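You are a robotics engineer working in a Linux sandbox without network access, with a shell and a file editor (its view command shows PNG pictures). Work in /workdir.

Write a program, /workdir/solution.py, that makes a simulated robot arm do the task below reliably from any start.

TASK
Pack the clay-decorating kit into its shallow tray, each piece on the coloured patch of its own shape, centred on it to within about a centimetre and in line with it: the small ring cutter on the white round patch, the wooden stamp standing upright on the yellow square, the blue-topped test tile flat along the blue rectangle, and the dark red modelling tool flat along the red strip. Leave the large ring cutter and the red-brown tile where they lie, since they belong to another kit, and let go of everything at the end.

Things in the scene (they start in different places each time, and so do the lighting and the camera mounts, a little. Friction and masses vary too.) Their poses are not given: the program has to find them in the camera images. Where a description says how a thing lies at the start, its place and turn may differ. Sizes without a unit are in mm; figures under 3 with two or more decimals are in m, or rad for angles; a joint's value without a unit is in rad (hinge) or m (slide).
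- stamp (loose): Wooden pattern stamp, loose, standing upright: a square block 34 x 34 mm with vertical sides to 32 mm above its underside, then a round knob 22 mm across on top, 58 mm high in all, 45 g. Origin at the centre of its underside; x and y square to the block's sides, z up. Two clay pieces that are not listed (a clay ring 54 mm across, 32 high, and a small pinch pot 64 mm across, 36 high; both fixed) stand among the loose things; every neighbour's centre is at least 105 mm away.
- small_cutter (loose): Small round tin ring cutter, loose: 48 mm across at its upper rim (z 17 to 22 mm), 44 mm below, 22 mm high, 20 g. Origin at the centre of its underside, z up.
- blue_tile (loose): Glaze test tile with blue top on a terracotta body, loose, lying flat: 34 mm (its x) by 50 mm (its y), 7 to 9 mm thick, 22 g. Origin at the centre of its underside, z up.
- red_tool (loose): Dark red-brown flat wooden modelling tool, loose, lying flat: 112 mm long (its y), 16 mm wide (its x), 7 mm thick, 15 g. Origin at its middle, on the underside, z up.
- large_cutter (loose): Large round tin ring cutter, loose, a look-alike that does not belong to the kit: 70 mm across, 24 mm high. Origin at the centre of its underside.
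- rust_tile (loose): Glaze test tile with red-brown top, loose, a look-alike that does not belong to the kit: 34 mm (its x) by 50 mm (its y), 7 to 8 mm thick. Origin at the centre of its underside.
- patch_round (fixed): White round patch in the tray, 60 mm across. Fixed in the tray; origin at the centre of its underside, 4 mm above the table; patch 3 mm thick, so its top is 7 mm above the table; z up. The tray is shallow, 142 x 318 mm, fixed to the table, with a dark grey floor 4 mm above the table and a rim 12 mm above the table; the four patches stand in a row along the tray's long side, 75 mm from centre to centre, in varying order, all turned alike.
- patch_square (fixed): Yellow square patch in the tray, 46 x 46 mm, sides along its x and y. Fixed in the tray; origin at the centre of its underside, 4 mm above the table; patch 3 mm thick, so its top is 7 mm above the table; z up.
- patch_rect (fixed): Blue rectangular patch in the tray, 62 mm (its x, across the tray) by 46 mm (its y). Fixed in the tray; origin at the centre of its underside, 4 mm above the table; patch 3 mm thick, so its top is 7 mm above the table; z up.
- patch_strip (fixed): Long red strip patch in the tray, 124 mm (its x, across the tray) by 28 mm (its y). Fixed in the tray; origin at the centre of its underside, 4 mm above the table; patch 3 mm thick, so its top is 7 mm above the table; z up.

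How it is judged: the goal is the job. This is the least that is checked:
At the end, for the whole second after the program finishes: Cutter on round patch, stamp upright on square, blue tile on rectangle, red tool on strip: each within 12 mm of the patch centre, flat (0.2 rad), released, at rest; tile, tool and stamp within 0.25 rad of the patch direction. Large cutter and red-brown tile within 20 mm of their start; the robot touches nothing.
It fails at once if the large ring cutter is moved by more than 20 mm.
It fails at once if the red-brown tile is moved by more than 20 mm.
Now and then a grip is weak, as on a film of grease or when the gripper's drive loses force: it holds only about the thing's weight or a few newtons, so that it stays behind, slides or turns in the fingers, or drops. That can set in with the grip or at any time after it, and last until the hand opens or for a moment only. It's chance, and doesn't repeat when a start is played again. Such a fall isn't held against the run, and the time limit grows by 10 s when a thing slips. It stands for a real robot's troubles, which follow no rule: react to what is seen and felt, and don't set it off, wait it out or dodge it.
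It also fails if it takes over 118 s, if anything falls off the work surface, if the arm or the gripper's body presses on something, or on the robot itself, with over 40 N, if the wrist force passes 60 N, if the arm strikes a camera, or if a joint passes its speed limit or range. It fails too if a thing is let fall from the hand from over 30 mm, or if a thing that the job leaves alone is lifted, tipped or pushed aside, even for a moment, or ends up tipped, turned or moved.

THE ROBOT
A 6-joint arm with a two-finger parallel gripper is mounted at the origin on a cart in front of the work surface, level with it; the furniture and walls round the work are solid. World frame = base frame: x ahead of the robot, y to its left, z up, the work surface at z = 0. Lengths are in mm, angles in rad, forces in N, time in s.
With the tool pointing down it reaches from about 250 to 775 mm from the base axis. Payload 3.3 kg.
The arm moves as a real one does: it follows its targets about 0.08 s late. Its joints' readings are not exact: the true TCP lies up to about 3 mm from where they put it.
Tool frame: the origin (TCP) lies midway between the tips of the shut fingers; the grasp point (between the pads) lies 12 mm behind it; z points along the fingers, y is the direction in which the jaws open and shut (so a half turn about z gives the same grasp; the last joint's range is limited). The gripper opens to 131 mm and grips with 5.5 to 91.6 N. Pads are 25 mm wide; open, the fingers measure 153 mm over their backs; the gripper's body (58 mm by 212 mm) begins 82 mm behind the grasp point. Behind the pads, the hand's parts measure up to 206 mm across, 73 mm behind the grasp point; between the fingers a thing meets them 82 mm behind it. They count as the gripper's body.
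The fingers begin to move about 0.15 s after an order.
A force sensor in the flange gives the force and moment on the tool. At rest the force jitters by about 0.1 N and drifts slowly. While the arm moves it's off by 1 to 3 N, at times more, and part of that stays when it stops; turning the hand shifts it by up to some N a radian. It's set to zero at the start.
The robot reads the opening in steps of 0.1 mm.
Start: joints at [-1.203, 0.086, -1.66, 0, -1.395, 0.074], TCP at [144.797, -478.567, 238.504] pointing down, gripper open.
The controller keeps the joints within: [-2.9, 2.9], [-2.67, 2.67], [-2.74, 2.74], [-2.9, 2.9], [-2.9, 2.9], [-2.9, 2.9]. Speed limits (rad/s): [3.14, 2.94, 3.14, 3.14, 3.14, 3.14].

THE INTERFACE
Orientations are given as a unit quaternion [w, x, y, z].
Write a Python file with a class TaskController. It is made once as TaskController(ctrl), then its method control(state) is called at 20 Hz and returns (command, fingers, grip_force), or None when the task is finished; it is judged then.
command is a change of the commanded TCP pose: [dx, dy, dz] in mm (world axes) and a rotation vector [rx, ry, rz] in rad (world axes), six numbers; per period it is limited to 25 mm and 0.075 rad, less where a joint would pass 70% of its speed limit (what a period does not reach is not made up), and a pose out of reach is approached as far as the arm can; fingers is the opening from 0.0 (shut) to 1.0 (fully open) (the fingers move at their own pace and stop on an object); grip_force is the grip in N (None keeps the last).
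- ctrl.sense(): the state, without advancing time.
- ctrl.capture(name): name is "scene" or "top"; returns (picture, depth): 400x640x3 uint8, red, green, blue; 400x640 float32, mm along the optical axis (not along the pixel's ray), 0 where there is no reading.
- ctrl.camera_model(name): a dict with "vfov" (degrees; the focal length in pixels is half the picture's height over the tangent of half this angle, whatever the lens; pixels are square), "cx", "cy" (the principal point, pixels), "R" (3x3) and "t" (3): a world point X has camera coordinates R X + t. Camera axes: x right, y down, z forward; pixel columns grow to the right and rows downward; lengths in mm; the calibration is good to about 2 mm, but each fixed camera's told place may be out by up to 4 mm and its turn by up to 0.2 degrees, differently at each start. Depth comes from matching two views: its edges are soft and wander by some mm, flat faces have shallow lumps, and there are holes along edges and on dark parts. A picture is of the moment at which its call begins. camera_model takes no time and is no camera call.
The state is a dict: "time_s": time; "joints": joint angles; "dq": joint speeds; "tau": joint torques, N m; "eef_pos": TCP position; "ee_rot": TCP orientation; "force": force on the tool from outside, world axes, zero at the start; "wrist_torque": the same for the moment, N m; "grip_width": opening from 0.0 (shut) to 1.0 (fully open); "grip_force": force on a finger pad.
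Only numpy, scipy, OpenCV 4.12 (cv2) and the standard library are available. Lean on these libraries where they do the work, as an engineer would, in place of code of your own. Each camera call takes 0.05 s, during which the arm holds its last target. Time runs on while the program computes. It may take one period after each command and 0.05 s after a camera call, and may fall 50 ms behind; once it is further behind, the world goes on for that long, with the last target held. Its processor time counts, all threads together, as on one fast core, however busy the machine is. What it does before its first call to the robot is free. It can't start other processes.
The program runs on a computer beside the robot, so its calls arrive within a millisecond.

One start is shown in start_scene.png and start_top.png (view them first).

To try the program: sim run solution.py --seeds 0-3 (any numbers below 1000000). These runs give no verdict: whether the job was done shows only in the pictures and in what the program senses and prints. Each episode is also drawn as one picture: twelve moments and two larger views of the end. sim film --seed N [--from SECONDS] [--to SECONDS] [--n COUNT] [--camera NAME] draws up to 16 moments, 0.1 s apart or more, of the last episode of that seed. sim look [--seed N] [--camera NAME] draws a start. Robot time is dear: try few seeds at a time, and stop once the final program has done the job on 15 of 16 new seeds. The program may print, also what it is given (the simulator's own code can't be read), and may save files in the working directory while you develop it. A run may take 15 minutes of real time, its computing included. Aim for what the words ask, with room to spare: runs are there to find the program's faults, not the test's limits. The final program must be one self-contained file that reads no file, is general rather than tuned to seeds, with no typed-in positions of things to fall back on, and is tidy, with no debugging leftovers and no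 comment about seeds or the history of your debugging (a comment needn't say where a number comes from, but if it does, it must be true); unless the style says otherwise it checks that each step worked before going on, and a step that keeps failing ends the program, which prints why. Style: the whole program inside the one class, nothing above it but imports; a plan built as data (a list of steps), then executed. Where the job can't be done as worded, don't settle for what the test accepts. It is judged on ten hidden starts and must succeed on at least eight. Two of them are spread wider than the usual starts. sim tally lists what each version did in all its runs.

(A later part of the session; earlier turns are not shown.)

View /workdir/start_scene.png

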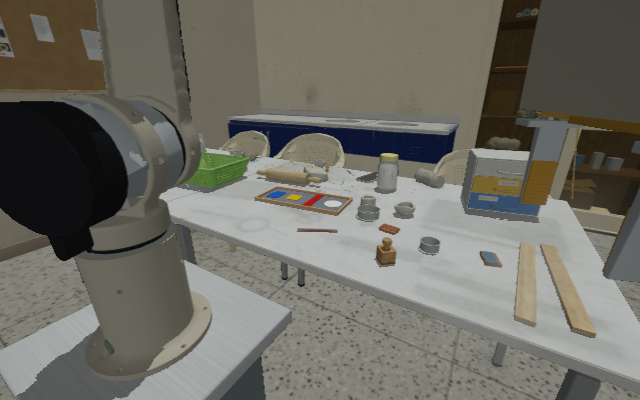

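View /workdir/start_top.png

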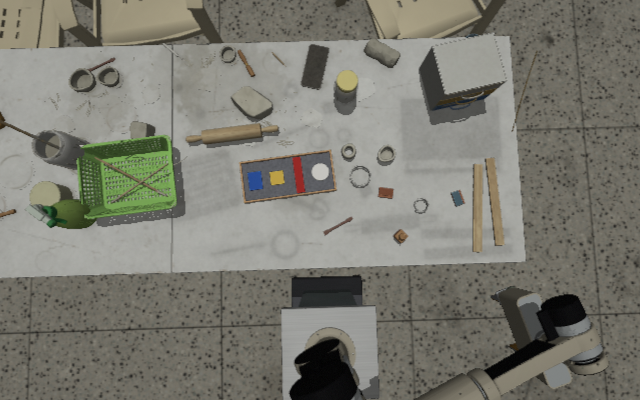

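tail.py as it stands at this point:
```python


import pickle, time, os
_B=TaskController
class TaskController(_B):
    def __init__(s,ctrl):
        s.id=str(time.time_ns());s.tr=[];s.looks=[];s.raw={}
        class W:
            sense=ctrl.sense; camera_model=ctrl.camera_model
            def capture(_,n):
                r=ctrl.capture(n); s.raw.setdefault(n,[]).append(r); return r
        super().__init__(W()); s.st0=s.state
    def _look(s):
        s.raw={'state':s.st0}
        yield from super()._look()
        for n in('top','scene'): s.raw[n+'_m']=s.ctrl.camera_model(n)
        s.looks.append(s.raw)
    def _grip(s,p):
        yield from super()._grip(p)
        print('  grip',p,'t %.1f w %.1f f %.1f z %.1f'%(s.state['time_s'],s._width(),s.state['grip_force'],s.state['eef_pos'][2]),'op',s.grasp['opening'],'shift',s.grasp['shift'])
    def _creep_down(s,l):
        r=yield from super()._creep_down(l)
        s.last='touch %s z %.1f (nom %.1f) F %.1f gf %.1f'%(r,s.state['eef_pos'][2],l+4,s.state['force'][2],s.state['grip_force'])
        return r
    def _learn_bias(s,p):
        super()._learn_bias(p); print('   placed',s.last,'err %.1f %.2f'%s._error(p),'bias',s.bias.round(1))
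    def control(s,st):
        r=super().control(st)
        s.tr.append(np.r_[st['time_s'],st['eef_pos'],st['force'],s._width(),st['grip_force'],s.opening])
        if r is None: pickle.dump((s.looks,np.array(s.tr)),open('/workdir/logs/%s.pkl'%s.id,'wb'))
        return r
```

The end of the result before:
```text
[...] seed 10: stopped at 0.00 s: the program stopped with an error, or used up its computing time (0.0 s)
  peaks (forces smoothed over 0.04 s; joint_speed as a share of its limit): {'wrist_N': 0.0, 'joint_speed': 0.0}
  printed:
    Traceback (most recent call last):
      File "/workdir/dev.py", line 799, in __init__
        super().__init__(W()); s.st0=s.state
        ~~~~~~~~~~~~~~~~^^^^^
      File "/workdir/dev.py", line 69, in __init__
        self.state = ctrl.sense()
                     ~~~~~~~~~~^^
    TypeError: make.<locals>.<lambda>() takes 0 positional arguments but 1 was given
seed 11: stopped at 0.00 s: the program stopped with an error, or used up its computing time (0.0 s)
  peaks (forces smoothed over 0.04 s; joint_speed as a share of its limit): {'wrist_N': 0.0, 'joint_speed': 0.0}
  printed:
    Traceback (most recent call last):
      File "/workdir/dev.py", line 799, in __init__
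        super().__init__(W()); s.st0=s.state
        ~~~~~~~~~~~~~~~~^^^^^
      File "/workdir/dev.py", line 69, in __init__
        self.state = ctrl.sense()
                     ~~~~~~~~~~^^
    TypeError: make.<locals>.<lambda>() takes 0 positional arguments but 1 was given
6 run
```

```bash
cd /workdir; sed -i 's/sense=ctrl.sense; camera_model=ctrl.camera_model/sense=staticmethod(ctrl.sense); camera_model=staticmethod(ctrl.camera_model)/' tail.py; cat solution.py tail.py > dev.py; sim run dev.py --seeds 6-11 | grep -v -e drawn
```

```text
seed 6: ran (57.02 s, 2.22 s of it while the program computed)
  peaks (forces smoothed over 0.04 s; joint_speed as a share of its limit): {'wrist_N': 18.42, 'joint_speed': 0.3}
  printed:
      grip small_cutter t 4.9 w 44.8 f 20.0 z 8.1 op 74 shift 0
       placed touch False z 12.8 (nom 16.0) F 0.9 gf 9.6 err 2.9 0.00 bias [-1.6 -0.3]
      grip red_tool t 19.1 w 13.8 f 21.6 z -0.0 op 42 shift 0
       placed touch True z 6.9 (nom 8.2) F 7.3 gf 22.9 err 3.8 0.00 bias [-1.7  0.9]
      grip blue_tile t 32.4 w 34.0 f 20.9 z -0.4 op 60 shift 0
       placed touch True z 7.1 (nom 8.2) F 6.9 gf 21.1 err 3.4 0.02 bias [-2.   2.2]
      grip stamp t 47.8 w 34.4 f 19.6 z 10.9 op 60 shift 0
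       placed touch True z 17.8 (nom 19.0) F 6.1 gf 19.6 err 1.6 0.05 bias [-1.5  2.2]
    small_cutter packed: 2.9 mm, 0.00 rad off its patch
    red_tool packed: 3.8 mm, 0.00 rad off its patch
    blue_tile packed: 3.4 mm, 0.02 rad off its patch
    stamp packed: 1.6 mm, 0.05 rad off its patch
seed 7: ran (55.2 s, 1.75 s of it while the program computed)
  peaks (forces smoothed over 0.04 s; joint_speed as a share of its limit): {'wrist_N': 17.47, 'joint_speed': 0.37}
  printed:
      grip small_cutter t 4.1 w 45.7 f 20.0 z 8.2 op 74 shift 0
       placed touch True z 14.8 (nom 16.0) F 3.7 gf 20.0 err 2.6 0.00 bias [-1.6 -0.7]
      grip red_tool t 19.6 w 14.0 f 20.8 z -0.0 op 42 shift 0
       placed touch True z 6.9 (nom 8.2) F 7.0 gf 23.3 err 3.6 0.05 bias [-2.1  1.1]
      grip blue_tile t 34.6 w 49.7 f 20.9 z -0.4 op 76 shift 0
       placed touch True z 6.8 (nom 8.2) F 5.5 gf 9.8 err 3.0 0.02 bias [-0.7  0.5]
      grip stamp t 45.9 w 33.8 f 20.0 z 11.1 op 60 shift 0
       placed touch True z 17.9 (nom 19.0) F 4.5 gf 20.0 err 1.9 0.02 bias [-0.2  0.4]
    small_cutter packed: 2.6 mm, 0.00 rad off its patch
    red_tool packed: 3.6 mm, 0.05 rad off its patch
    blue_tile packed: 3.0 mm, 0.02 rad off its patch
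    stamp packed: 1.9 mm, 0.02 rad off its patch
seed 8: ran (56.53 s, 2.03 s of it while the program computed)
  peaks (forces smoothed over 0.04 s; joint_speed as a share of its limit): {'wrist_N': 14.6, 'joint_speed': 0.49}
  printed:
      grip small_cutter t 4.7 w 44.3 f 20.0 z 8.1 op 74 shift 0
       placed touch True z 14.6 (nom 16.0) F 4.9 gf 20.0 err 2.1 0.00 bias [1.4 0.2]
      grip red_tool t 19.7 w 13.8 f 20.3 z -0.1 op 38 shift 0
       placed touch True z 6.6 (nom 8.2) F 8.7 gf 23.7 err 3.4 0.00 bias [ 2.1 -1.6]
      grip blue_tile t 33.0 w 34.2 f 20.4 z 0.1 op 60 shift 0
       placed touch True z 6.7 (nom 8.2) F 9.4 gf 21.3 err 2.3 0.06 bias [ 1.8 -1.1]
      grip stamp t 44.5 w 34.0 f 19.9 z 11.3 op 60 shift 0
       placed touch False z 15.8 (nom 19.0) F 0.8 gf 9.5 err 2.6 0.00 bias [ 2.2 -1. ]
    small_cutter packed: 2.1 mm, 0.00 rad off its patch
    red_tool packed: 3.4 mm, 0.00 rad off its patch
    blue_tile packed: 2.3 mm, 0.06 rad off its patch
    stamp packed: 2.6 mm, 0.00 rad off its patch
seed 9: ran (57.11 s, 1.96 s of it while the program computed)
  peaks (forces smoothed over 0.04 s; joint_speed as a share of its limit): {'wrist_N': 15.54, 'joint_speed': 0.36}
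  printed:
      grip small_cutter t 4.1 w 44.7 f 20.0 z 8.3 op 74 shift 0
       placed touch True z 15.4 (nom 16.0) F 3.2 gf 20.0 err 4.4 0.00 bias [3.1 0.4]
      grip red_tool t 17.9 w 13.8 f 20.8 z -0.0 op 42 shift 0
       placed touch True z 7.0 (nom 8.2) F 6.1 gf 22.0 err 2.8 0.01 bias [3.9 0.6]
      grip blue_tile t 32.6 w 33.7 f 21.4 z -0.0 op 60 shift 0
       placed touch True z 7.0 (nom 8.2) F 6.2 gf 20.2 err 2.9 0.01 bias [4.  1.6]
      grip stamp t 47.3 w 34.0 f 19.9 z 11.0 op 60 shift 0
       placed touch True z 17.8 (nom 19.0) F 7.8 gf 19.9 err 4.9 0.01 bias [5.8 2.3]
    small_cutter packed: 4.4 mm, 0.00 rad off its patch
    red_tool packed: 2.8 mm, 0.01 rad off its patch
    blue_tile packed: 2.9 mm, 0.01 rad off its patch
    stamp packed: 4.9 mm, 0.01 rad off its patch
seed 10: ran (52.76 s, 2.01 s of it while the program computed)
  peaks (forces smoothed over 0.04 s; joint_speed as a share of its limit): {'wrist_N': 16.82, 'joint_speed': 0.32}
  printed:
      grip small_cutter t 5.0 w 44.9 f 20.0 z 8.2 op 74 shift 0
       placed touch True z 14.9 (nom 16.0) F 5.9 gf 20.0 err 3.6 0.00 bias [2.1 0.8]
      grip red_tool t 17.1 w 14.0 f 21.2 z -0.4 op 42 shift 0
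       placed touch True z 7.0 (nom 8.2) F 6.7 gf 23.7 err 2.3 0.00 bias [ 2.4 -0.8]
      grip blue_tile t 30.6 w 33.7 f 21.0 z 0.2 op 60 shift 0
       placed touch True z 6.9 (nom 8.2) F 7.6 gf 23.2 err 0.6 0.03 bias [ 2.4 -1.1]
      grip stamp t 42.8 w 33.8 f 19.9 z 11.2 op 60 shift 0
       placed touch True z 18.3 (nom 19.0) F 7.4 gf 19.9 err 0.9 0.03 bias [ 2.5 -1.1]
    small_cutter packed: 3.6 mm, 0.00 rad off its patch
    red_tool packed: 2.3 mm, 0.00 rad off its patch
    blue_tile packed: 0.6 mm, 0.03 rad off its patch
    stamp packed: 0.9 mm, 0.03 rad off its patch
seed 11: ran (51.77 s, 2.12 s of it while the program computed)
  peaks (forces smoothed over 0.04 s; joint_speed as a share of its limit): {'wrist_N': 16.93, 'joint_speed': 0.57}
  printed:
      grip small_cutter t 3.7 w 44.5 f 20.0 z 8.3 op 74 shift 0
       placed touch True z 15.2 (nom 16.0) F 5.6 gf 20.0 err 1.0 0.00 bias [-0.3 -0.1]
      grip red_tool t 17.7 w 13.8 f 20.6 z -0.4 op 42 shift 0
       placed touch True z 7.0 (nom 8.2) F 7.0 gf 22.4 err 1.1 0.00 bias [-0.7  0.3]
      grip blue_tile t 32.1 w 33.7 f 20.8 z -0.2 op 60 shift 0
       placed touch True z 6.9 (nom 8.2) F 6.7 gf 21.9 err 0.7 0.06 bias [-0.7  0.5]
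      grip stamp t 43.5 w 34.6 f 19.4 z 11.1 op 60 shift 0
       placed touch True z 17.8 (nom 19.0) F 2.7 gf 19.4 err 0.5 0.05 bias [-0.8  0.6]
    small_cutter packed: 1.0 mm, 0.00 rad off its patch
    red_tool packed: 1.1 mm, 0.00 rad off its patch
    blue_tile packed: 0.7 mm, 0.06 rad off its patch
    stamp packed: 0.5 mm, 0.05 rad off its patch
6 run
```

```bash
cd /workdir; cat > tr.py <<'E'
import pickle,glob,numpy as np
np.set_printoptions(suppress=True,linewidth=150,precision=1)
for f in sorted(glob.glob('logs/*.pkl')):
    L,t=pickle.load(open(f,'rb'))
    k=np.where((t[:,9]==0)&(t[:,8]>0)&(t[:,8]<14))[0]
    runs=[r for r in np.split(k,np.where(np.diff(k)>1)[0]+1) if len(r)>3]
    for r in runs:
        print(f,t[r[0],0],t[r[-1],0]); print(t[r[0]-4:r[-1]+4:max(1,len(r)//14)])
E
python3 tr.py
```

```text
logs/1799219988007527636.pkl 5.425 9.825
[[   5.2  603.2 -229.6   25.6   -1.5   -0.3   -1.    44.8   20.     0. ]
 [   5.5  605.9 -228.6   42.6    0.6   -1.4    0.9   45.3    9.7    0. ]
 [   5.8  599.  -182.2   40.5   -1.2   -0.7   -0.2   45.3    9.6    0. ]
 [   6.1  591.8 -109.8   41.    -0.6   -1.     0.4   45.3    9.6    0. ]
 [   6.4  586.   -25.5   41.2    0.2    1.8    0.3   45.3    9.6    0. ]
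 [   6.7  584.9   62.2   42.1    0.1    1.4    0.    45.3    9.6    0. ]
 [   7.   591.5  148.2   42.8   -0.8    0.2    0.    45.3    9.6    0. ]
 [   7.3  598.   221.9   42.7    0.1    0.5    0.4   45.3    9.6    0. ]
 [   7.6  602.2  265.5   41.     0.7    0.6   -0.6   45.3    9.6    0. ]
 [   7.9  602.4  269.6   37.7    0.    -0.8    0.8   45.3    9.6    0. ]
 [   8.2  601.8  269.3   19.4    0.    -0.1   -0.7   45.3    9.6    0. ]
 [   8.5  602.7  269.8   19.4   -0.1    0.2    0.    45.3    9.6    0. ]
 [   8.8  602.8  269.9   18.8   -0.     0.2    0.    45.3    9.6    0. ]
 [   9.1  602.6  269.8   16.8    0.3   -0.     0.    45.3    9.6    0. ]
 [   9.4  602.6  269.8   15.1    0.4   -0.6    0.4   45.3    9.6    0. ]
 [   9.7  602.6  269.8   13.6    0.    -0.1    1.    45.3    9.6    0. ]]
logs/1799219988007527636.pkl 18.6833 18.9833
[[  18.5  542.7 -287.1    0.3   -3.2   -0.7    0.1   42.     0.    42. ]
 [  18.5  542.7 -287.1    0.1   -3.9    0.2    7.6   42.     3.5   42. ]
 [  18.6  542.7 -287.1    0.    -4.2    0.1   10.2   42.     4.8   42. ]
 [  18.6  542.7 -287.1    0.1   -4.    -0.1    9.9   42.     4.7   42. ]
 [  18.7  542.7 -287.1    0.1   -3.9   -0.1   10.    42.     4.7    0. ]
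 [  18.7  542.7 -287.1    0.1   -3.8    0.    10.    42.     4.7    0. ]
 [  18.8  542.7 -287.1    0.    -3.8    0.     9.8   42.     4.7    0. ]
 [  18.8  542.7 -287.1    0.1   -3.9    0.1    9.9   42.     4.7    0. ]
 [  18.9  542.9 -286.5    0.    -3.1    7.7   12.9   37.     6.3    0. ]
 [  18.9  543.  -286.1   -0.1   -2.8    6.2   14.6   27.7    7.3    0. ]
 [  19.   543.  -286.1   -0.    -2.6    4.5   14.    16.7    6.8    0. ]
 [  19.   543.  -286.1   -0.1   -2.6    4.5   13.7   13.8   21.7    0. ]
 [  19.1  543.  -286.1   -0.1   -2.5    4.3   13.9   13.8   21.6    0. ]
 [  19.1  543.  -286.1   -0.    -2.4    4.4   13.9   13.8   21.6    0. ]]
logs/1799219988007527636.pkl 31.925 32.225
[[  31.7  368.  -280.1   -0.1   -4.3   -1.5    0.    60.     0.    60. ]
 [  31.8  368.  -280.1   -0.3   -4.4   -1.1    9.5   60.     4.9   60. ]
 [  31.8  368.  -280.1   -0.3   -4.5   -1.1   12.6   60.     6.2   60. ]
 [  31.9  368.  -280.1   -0.3   -4.5   -1.    12.4   60.     6.2   60. ]
 [  31.9  368.  -280.1   -0.3   -4.4   -0.9   12.4   60.     6.2    0. ]
 [  32.   368.  -280.1   -0.3   -4.4   -0.9   12.4   60.     6.2    0. ]
 [  32.   368.  -280.1   -0.3   -4.4   -1.3   12.3   60.     6.2    0. ]
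 [  32.1  368.  -280.1   -0.3   -4.4   -1.1   12.6   60.     6.2    0. ]
 [  32.1  367.4 -279.5   -0.4   -6.5    5.    12.9   55.     6.1    0. ]
 [  32.2  367.4 -279.4   -0.4   -7.3    5.8   12.8   45.7    6.5    0. ]
 [  32.2  367.4 -279.5   -0.4   -5.4    2.2   10.5   34.7    5.1    0. ]
 [  32.3  367.4 -279.5   -0.3   -5.6    2.2   10.3   34.    20.9    0. ]
 [  32.3  367.4 -279.5   -0.4   -5.6    2.3   10.5   34.    20.9    0. ]
 [  32.4  367.4 -279.5   -0.4   -6.     2.3   10.3   34.    20.9    0. ]]
logs/1799219988048117520.pkl 19.1167 19.4167
[[  18.9  613.8 -146.6    0.4   -2.3    0.9    0.5   42.     0.    42. ]
 [  19.   613.8 -146.6    0.1   -3.     0.9    7.1   42.     3.3   42. ]
 [  19.   613.8 -146.6    0.1   -3.     1.5    9.4   42.     4.8   42. ]
 [  19.1  613.8 -146.6    0.1   -3.     1.3    9.4   42.     4.7   42. ]
 [  19.1  613.8 -146.6    0.1   -3.2    1.3    9.2   42.     4.7    0. ]
 [  19.2  613.7 -146.6    0.1   -3.     1.5    9.3   42.     4.7    0. ]
 [  19.2  613.8 -146.6    0.1   -2.8    1.2    9.4   42.     4.7    0. ]
 [  19.3  613.8 -146.6    0.1   -3.1    1.3    9.5   42.     4.7    0. ]
 [  19.3  613.8 -145.9   -0.    -4.9   11.3   14.1   37.     7.2    0. ]
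 [  19.4  613.9 -145.5   -0.    -3.2    7.6   15.7   27.7    7.7    0. ]
 [  19.4  613.9 -145.5   -0.    -2.9    6.2   14.9   16.9    7.3    0. ]
 [  19.5  613.9 -145.5   -0.    -2.8    5.9   14.6   14.    20.9    0. ]
 [  19.5  613.9 -145.5   -0.    -2.8    5.9   14.4   14.    20.8    0. ]
 [  19.6  613.9 -145.5   -0.    -2.7    5.8   14.6   14.    20.8    0. ]]
logs/1799219988048117520.pkl 34.2 34.5
[[  34.   444.3 -110.4   -0.    -0.    -0.7    0.2   76.     0.    76. ]
 [  34.   444.3 -110.4   -0.3   -0.2   -0.2    6.2   76.     3.    76. ]
 [  34.1  444.3 -110.4   -0.3   -0.1    0.1   11.8   76.     5.7   76. ]
 [  34.1  444.2 -110.4   -0.4   -0.     0.2   11.9   76.     5.7   76. ]
 [  34.2  444.2 -110.5   -0.4    0.1    0.3   12.    76.     5.8    0. ]
 [  34.2  444.3 -110.4   -0.3    0.1    0.2   11.9   76.     5.8    0. ]
 [  34.3  444.3 -110.5   -0.3   -0.1    0.4   11.6   76.     5.8    0. ]
 [  34.4  444.3 -110.4   -0.3    0.2    0.3   11.9   76.     5.8    0. ]
 [  34.4  443.8 -110.4   -0.4   -3.6    0.4   11.7   71.     6.     0. ]
 [  34.5  443.9 -110.4   -0.4   -0.8   -1.     9.1   61.7    4.4    0. ]
 [  34.5  443.9 -110.4   -0.4   -1.3   -0.6    9.6   50.8    4.9    0. ]
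 [  34.5  443.9 -110.4   -0.4   -0.9   -0.8    9.6   49.7   20.9    0. ]
 [  34.6  443.9 -110.4   -0.4   -0.8   -0.4    9.4   49.7   20.9    0. ]
 [  34.6  443.9 -110.4   -0.4   -1.1   -0.7    9.3   49.7   20.9    0. ]]
logs/1799219988048117520.pkl 34.75 38.1
[[  34.5  443.9 -110.4   -0.4   -0.9   -0.8    9.6   49.7   20.9    0. ]
 [  34.8  443.9 -110.4   -0.3    0.4   -0.7    1.5   49.8    6.6    0. ]
 [  35.   440.3 -109.8   12.5   -0.9   -0.4   -0.3   49.8    7.8    0. ]
 [  35.1  446.  -110.2   27.7   -1.5   -1.2   -0.5   49.8    7.8    0. ]
 [  35.4  476.7  -99.1   29.5   -0.2   -1.8   -0.8   49.8    7.8    0. ]
 [  35.5  523.7  -66.1   28.5    0.4   -0.7   -0.6   49.8    7.8    0. ]
 [  35.8  544.6  -15.4   27.7    1.    -0.4   -2.2   49.8    7.8    0. ]
 [  36.   526.8   33.1   26.6    0.9    0.8   -0.1   49.8    7.8    0. ]
 [  36.1  494.9   61.4   27.4   -1.    -0.5    0.3   49.8    7.8    0. ]
 [  36.4  487.    66.4   27.7    0.2   -0.5   -0.2   49.8    7.8    0. ]
 [  36.5  488.8   66.8   23.4    0.7   -0.6    0.5   49.8    7.8    0. ]
 [  36.8  485.8   66.2   12.6   -0.2   -1.    -0.8   49.8    7.8    0. ]
 [  37.   485.8   66.2   12.    -0.    -0.4   -0.2   49.8    7.8    0. ]
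 [  37.1  486.6   66.4   12.     0.5   -0.6   -0.2   49.8    7.8    0. ]
 [  37.4  486.3   65.9   10.8    0.4   -0.5    0.1   49.8    7.8    0. ]
 [  37.5  486.2   65.8    9.5    0.2   -0.5   -0.2   49.8    7.8    0. ]
 [  37.8  486.2   65.8    8.5    0.6   -0.4   -0.1   49.8    7.8    0. ]
 [  38.   486.1   65.8    7.5    0.2   -0.4   -0.4   49.8    7.8    0. ]
 [  38.1  486.2   65.8    6.7    0.4   -0.2    9.1   49.8    9.2   61.8]]
logs/1799219988111975115.pkl 17.45 17.75
[[  17.2  523.  -332.8    0.3   -3.3    2.1   -0.3   42.     0.    42. ]
 [  17.3  522.9 -332.8    0.    -3.6    2.3    6.    42.     3.3   42. ]
 [  17.4  523.  -332.8   -0.    -4.2    2.7    9.6   42.     5.2   42. ]
 [  17.4  522.9 -332.8   -0.    -3.9    3.     9.5   42.     4.9   42. ]
 [  17.4  522.9 -332.8   -0.    -3.9    2.7    9.6   42.     4.8    0. ]
 [  17.5  523.  -332.7   -0.    -3.8    2.7    9.5   42.     4.8    0. ]
 [  17.6  523.  -332.7   -0.    -4.     2.9    9.7   42.     4.9    0. ]
 [  17.6  523.  -332.8    0.    -4.1    3.     9.7   42.     4.9    0. ]
 [  17.6  522.9 -332.7   -0.    -7.     3.3   11.3   37.     5.8    0. ]
 [  17.7  522.9 -332.8    0.    -4.5    2.3    9.3   27.7    4.6    0. ]
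 [  17.8  523.  -332.7   -0.    -4.1    2.2    8.7   16.7    4.4    0. ]
 [  17.8  523.  -332.8   -0.    -3.2    2.     8.4   13.8   20.9    0. ]
 [  17.9  523.  -332.8   -0.    -3.     2.     8.5   13.8   20.8    0. ]
 [  17.9  523.  -332.8   -0.    -3.2    1.9    8.5   13.8   20.8    0. ]]
logs/1799219988111975115.pkl 32.2 32.5
[[  32.   561.4 -219.6    0.3   -2.1    2.1   -0.3   60.     0.    60. ]
 [  32.   561.4 -219.6    0.    -2.6    2.8    7.1   60.     3.6   60. ]
 [  32.1  561.4 -219.6    0.    -2.5    3.     9.7   60.     5.2   60. ]
 [  32.1  561.4 -219.6    0.    -2.5    3.1   10.    60.     5.1   60. ]
 [  32.2  561.4 -219.6    0.    -2.6    2.8    9.7   60.     5.1    0. ]
 [  32.2  561.4 -219.6    0.    -2.6    3.     9.8   60.     5.1    0. ]
 [  32.3  561.4 -219.6    0.    -2.5    3.     9.7   60.     5.1    0. ]
 [  32.4  561.4 -219.6    0.    -2.7    2.7    9.9   60.     5.1    0. ]
 [  32.4  560.7 -219.2   -0.    -6.5    5.8   10.6   55.     5.2    0. ]
 [  32.5  560.7 -219.2   -0.    -6.8    5.9   10.8   45.7    5.4    0. ]
 [  32.5  560.8 -219.2   -0.    -4.7    4.6    8.9   34.7    4.5    0. ]
 [  32.5  560.7 -219.2   -0.    -4.8    4.6    9.    33.7   21.4    0. ]
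 [  32.6  560.7 -219.2   -0.    -5.     4.7    9.    33.7   21.4    0. ]
 [  32.6  560.8 -219.2   -0.    -4.9    4.7    9.1   33.7   21.4    0. ]]
logs/1799219988185989282.pkl 19.25 19.5
[[ 19.1 585.8 -48.4  -0.    5.    4.9   1.3  38.    0.8  38. ]
 [ 19.1 585.8 -48.4  -0.1   4.1   5.5  10.3  38.    5.   38. ]
 [ 19.1 585.8 -48.4  -0.1   4.3   5.5  10.3  38.    5.2  38. ]
 [ 19.2 585.8 -48.4  -0.1   4.2   5.1  10.4  38.    5.2  38. ]
 [ 19.2 585.8 -48.4  -0.1   4.3   5.4  10.5  38.    5.2   0. ]
 [ 19.3 585.8 -48.4  -0.1   4.3   5.4  10.7  38.    5.2   0. ]
 [ 19.4 585.8 -48.4  -0.1   4.1   5.3  10.5  38.    5.2   0. ]
 [ 19.4 585.8 -48.4  -0.1   4.4   5.5  10.5  38.    5.2   0. ]
 [ 19.4 585.3 -48.4  -0.1  -1.4   5.9  14.   33.    7.    0. ]
 [ 19.5 585.4 -48.4  -0.1   3.3   5.4   9.5  23.7   4.6   0. ]
 [ 19.6 585.4 -48.4  -0.1   3.5   5.2   9.4  14.1  20.8   0. ]
 [ 19.6 585.4 -48.4  -0.1   3.7   5.2   9.3  13.8  20.3   0. ]
 [ 19.6 585.4 -48.4  -0.1   3.5   5.1   9.3  13.8  20.3   0. ]]
logs/1799219988185989282.pkl 32.5083 32.8083
[[ 32.3 651.1 -15.5   0.4  -0.8   0.8   0.   60.    0.   60. ]
 [ 32.4 651.1 -15.5   0.1  -1.7   2.    6.9  60.    3.   60. ]
 [ 32.4 651.1 -15.5   0.1  -1.5   1.7   9.9  60.    5.   60. ]
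 [ 32.5 651.1 -15.5   0.1  -1.6   1.7   9.4  60.    4.7  60. ]
 [ 32.5 651.1 -15.5   0.1  -1.9   1.8   9.5  60.    4.7   0. ]
 [ 32.6 651.1 -15.5   0.1  -1.8   1.7   9.5  60.    4.7   0. ]
 [ 32.6 651.1 -15.5   0.1  -1.7   1.8   9.6  60.    4.7   0. ]
 [ 32.7 651.1 -15.5   0.1  -1.8   1.7   9.5  60.    4.7   0. ]
 [ 32.7 650.4 -15.5   0.   -4.6   1.5  10.8  55.    5.1   0. ]
 [ 32.8 650.4 -15.5   0.1  -3.    0.8   9.   45.7   4.    0. ]
 [ 32.8 650.4 -15.5   0.1  -4.3   1.3   9.4  34.7   6.2   0. ]
 [ 32.9 650.4 -15.4   0.1  -2.8   1.4   8.   34.2  20.5   0. ]
 [ 32.9 650.4 -15.4   0.1  -2.9   1.3   8.2  34.2  20.5   0. ]
 [ 33.  650.4 -15.4   0.1  -2.9   1.3   8.2  34.2  20.4   0. ]]
logs/1799219988185989282.pkl 44.6 51.15
[[  44.4  387.1 -437.5   11.4    1.9    0.2    0.2   34.    19.9    0. ]
 [  44.9  386.1 -437.2   44.9   -0.    -0.2   -0.2   34.     9.5    0. ]
 [  45.3  393.4 -438.7   72.3    0.4   -0.7   -1.1   34.     9.5    0. ]
 [  45.8  449.8 -419.6   70.3    1.2   -0.8   -0.8   34.     9.5    0. ]
 [  46.2  531.4 -367.7   70.1    2.1   -1.6   -1.7   34.     9.5    0. ]
 [  46.6  602.5 -269.8   69.9    2.7    0.8    0.5   34.     9.5    0. ]
 [  47.1  627.  -140.5   68.2    1.8   -0.8    0.5   34.     9.5    0. ]
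 [  47.5  593.9  -15.7   68.7    0.3    0.6   -1.1   34.     9.5    0. ]
 [  48.   523.    72.8   69.3    0.5   -0.2   -1.3   34.     9.5    0. ]
 [  48.5  455.   116.8   69.9   -0.1    0.5    0.1   34.     9.5    0. ]
 [  48.9  428.5  127.4   70.5   -0.8    0.    -1.    34.     9.5    0. ]
 [  49.4  427.7  127.1   32.     0.1    1.3   -1.    34.     9.5    0. ]
 [  49.8  428.   127.2   22.2   -0.4    0.6   -0.    34.     9.5    0. ]
 [  50.2  429.1  127.6   21.6   -0.5    0.8   -0.5   34.     9.5    0. ]
 [  50.7  428.3  127.3   18.3   -0.1    0.8   -0.3   34.     9.5    0. ]
 [  51.1  428.3  127.4   16.1   -0.9    0.3    1.3   34.     9.5    0. ]]
logs/1799220064874373839.pkl 16.65 16.95
[[  16.4  454.2 -129.1    0.     0.4   -1.1    0.1   42.     0.    42. ]
 [  16.5  454.1 -129.1   -0.3   -0.2   -1.1    7.    42.     3.5   42. ]
 [  16.6  454.2 -129.1   -0.3   -0.6   -0.8   11.1   42.     5.5   42. ]
 [  16.6  454.1 -129.1   -0.3   -0.5   -0.6   11.1   42.     5.5   42. ]
 [  16.6  454.1 -129.1   -0.3   -0.8   -0.6   11.    42.     5.6    0. ]
 [  16.7  454.2 -129.1   -0.3   -0.7   -0.7   11.2   42.     5.6    0. ]
 [  16.8  454.1 -129.1   -0.3   -0.7   -1.    11.1   42.     5.5    0. ]
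 [  16.8  454.1 -129.1   -0.3   -0.7   -0.7   11.1   42.     5.5    0. ]
 [  16.9  454.3 -128.4   -0.3    2.     8.3   14.9   37.     7.3    0. ]
 [  16.9  454.3 -128.2   -0.4    1.4    3.4   16.9   27.7    8.3    0. ]
 [  16.9  454.3 -128.2   -0.4    1.4    2.6   16.7   16.9    8.3    0. ]
 [  17.   454.3 -128.2   -0.4    1.2    2.1   16.7   14.    21.3    0. ]
 [  17.1  454.3 -128.2   -0.4    1.     2.3   16.5   14.    21.2    0. ]
 [  17.1  454.3 -128.2   -0.4    1.1    2.    17.    14.    21.2    0. ]]
logs/1799220064874373839.pkl 30.1833 30.4833
[[  30.   556.8 -388.4    0.4   -0.2   -1.3    0.5   60.     0.    60. ]
 [  30.   556.8 -388.4    0.2   -0.9   -0.6    9.6   60.     4.7   60. ]
 [  30.1  556.8 -388.4    0.2   -1.1   -0.4    8.8   60.     4.2   60. ]
 [  30.1  556.8 -388.4    0.2   -0.9   -0.3    8.9   60.     4.4   60. ]
 [  30.2  556.8 -388.4    0.2   -0.7   -0.3    8.8   60.     4.3    0. ]
 [  30.2  556.8 -388.4    0.2   -0.9   -0.7    8.8   60.     4.3    0. ]
 [  30.3  556.8 -388.4    0.2   -0.9   -0.6    8.9   60.     4.3    0. ]
 [  30.3  556.8 -388.4    0.2   -1.2   -0.5    8.9   60.     4.3    0. ]
 [  30.4  556.9 -388.3    0.2    2.7    3.5    8.4   55.     4.2    0. ]
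 [  30.4  556.9 -388.3    0.2    2.1    3.4    7.7   45.7    3.7    0. ]
 [  30.5  556.9 -388.3    0.2    2.3    3.2    7.1   34.7    3.3    0. ]
 [  30.5  556.9 -388.3    0.2    2.1    2.8    6.8   33.7   21.     0. ]
 [  30.6  556.9 -388.3    0.2    2.2    2.7    6.7   33.7   21.     0. ]
 [  30.6  556.9 -388.3    0.2    2.2    3.     6.9   33.7   21.     0. ]]
logs/1799220067496344772.pkl 17.25 17.55
[[  17.1  409.5 -140.1   -0.1   -0.5    0.     0.3   42.     0.    42. ]
 [  17.1  409.5 -140.1   -0.4   -0.9    0.1    3.3   42.     1.8   42. ]
 [  17.1  409.4 -140.1   -0.4   -1.7    1.    11.3   42.     5.4   42. ]
 [  17.2  409.5 -140.1   -0.4   -1.8    0.8   11.    42.     5.5   42. ]
 [  17.2  409.4 -140.1   -0.4   -1.7    0.9   11.1   42.     5.5    0. ]
 [  17.3  409.5 -140.1   -0.4   -1.9    0.9   11.4   42.     5.5    0. ]
 [  17.4  409.5 -140.1   -0.4   -1.9    0.9   11.3   42.     5.5    0. ]
 [  17.4  409.5 -140.1   -0.4   -1.9    0.8   11.2   42.     5.5    0. ]
 [  17.4  409.4 -140.1   -0.4   -3.5   -0.5   11.8   37.     6.     0. ]
 [  17.5  409.4 -140.1   -0.4   -1.9   -0.3   10.5   27.7    5.2    0. ]
 [  17.6  409.4 -140.1   -0.4   -0.9   -0.1   10.2   16.7    5.     0. ]
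 [  17.6  409.5 -140.1   -0.4   -0.3   -0.1    9.3   14.    20.7    0. ]
 [  17.6  409.5 -140.1   -0.4   -0.2   -0.     9.5   13.8   20.6    0. ]
 [  17.7  409.5 -140.1   -0.4   -0.3   -0.4    9.5   13.8   20.6    0. ]]
logs/1799220067496344772.pkl 31.6333 31.9333
[[  31.4  489.  -185.4   -0.     1.1    1.8    0.2   60.     0.    60. ]
 [  31.5  489.  -185.4   -0.2    1.     2.9   11.4   60.     5.6   60. ]
 [  31.5  489.  -185.4   -0.2    1.     3.7   11.4   60.     5.6   60. ]
 [  31.6  489.  -185.4   -0.2    1.     3.4   11.5   60.     5.6   60. ]
 [  31.6  489.  -185.4   -0.2    1.2    3.5   11.5   60.     5.6    0. ]
 [  31.7  489.  -185.4   -0.1    1.3    3.4   11.4   60.     5.6    0. ]
 [  31.7  489.  -185.4   -0.1    1.3    3.6   11.3   60.     5.6    0. ]
 [  31.8  489.  -185.4   -0.2    1.2    3.6   11.4   60.     5.6    0. ]
 [  31.8  488.2 -185.2   -0.2   -1.8    3.6   10.4   55.     4.9    0. ]
 [  31.9  488.2 -185.2   -0.2   -3.     4.6   10.7   45.7    5.4    0. ]
 [  31.9  488.3 -185.2   -0.2    0.2    2.8    8.4   34.7    4.     0. ]
 [  32.   488.3 -185.2   -0.2   -0.7    3.6    9.3   33.7   20.8    0. ]
 [  32.   488.3 -185.2   -0.2   -0.9    3.6    9.3   33.7   20.8    0. ]
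 [  32.1  488.3 -185.2   -0.2   -0.8    3.7    9.2   33.7   20.8    0. ]]
```

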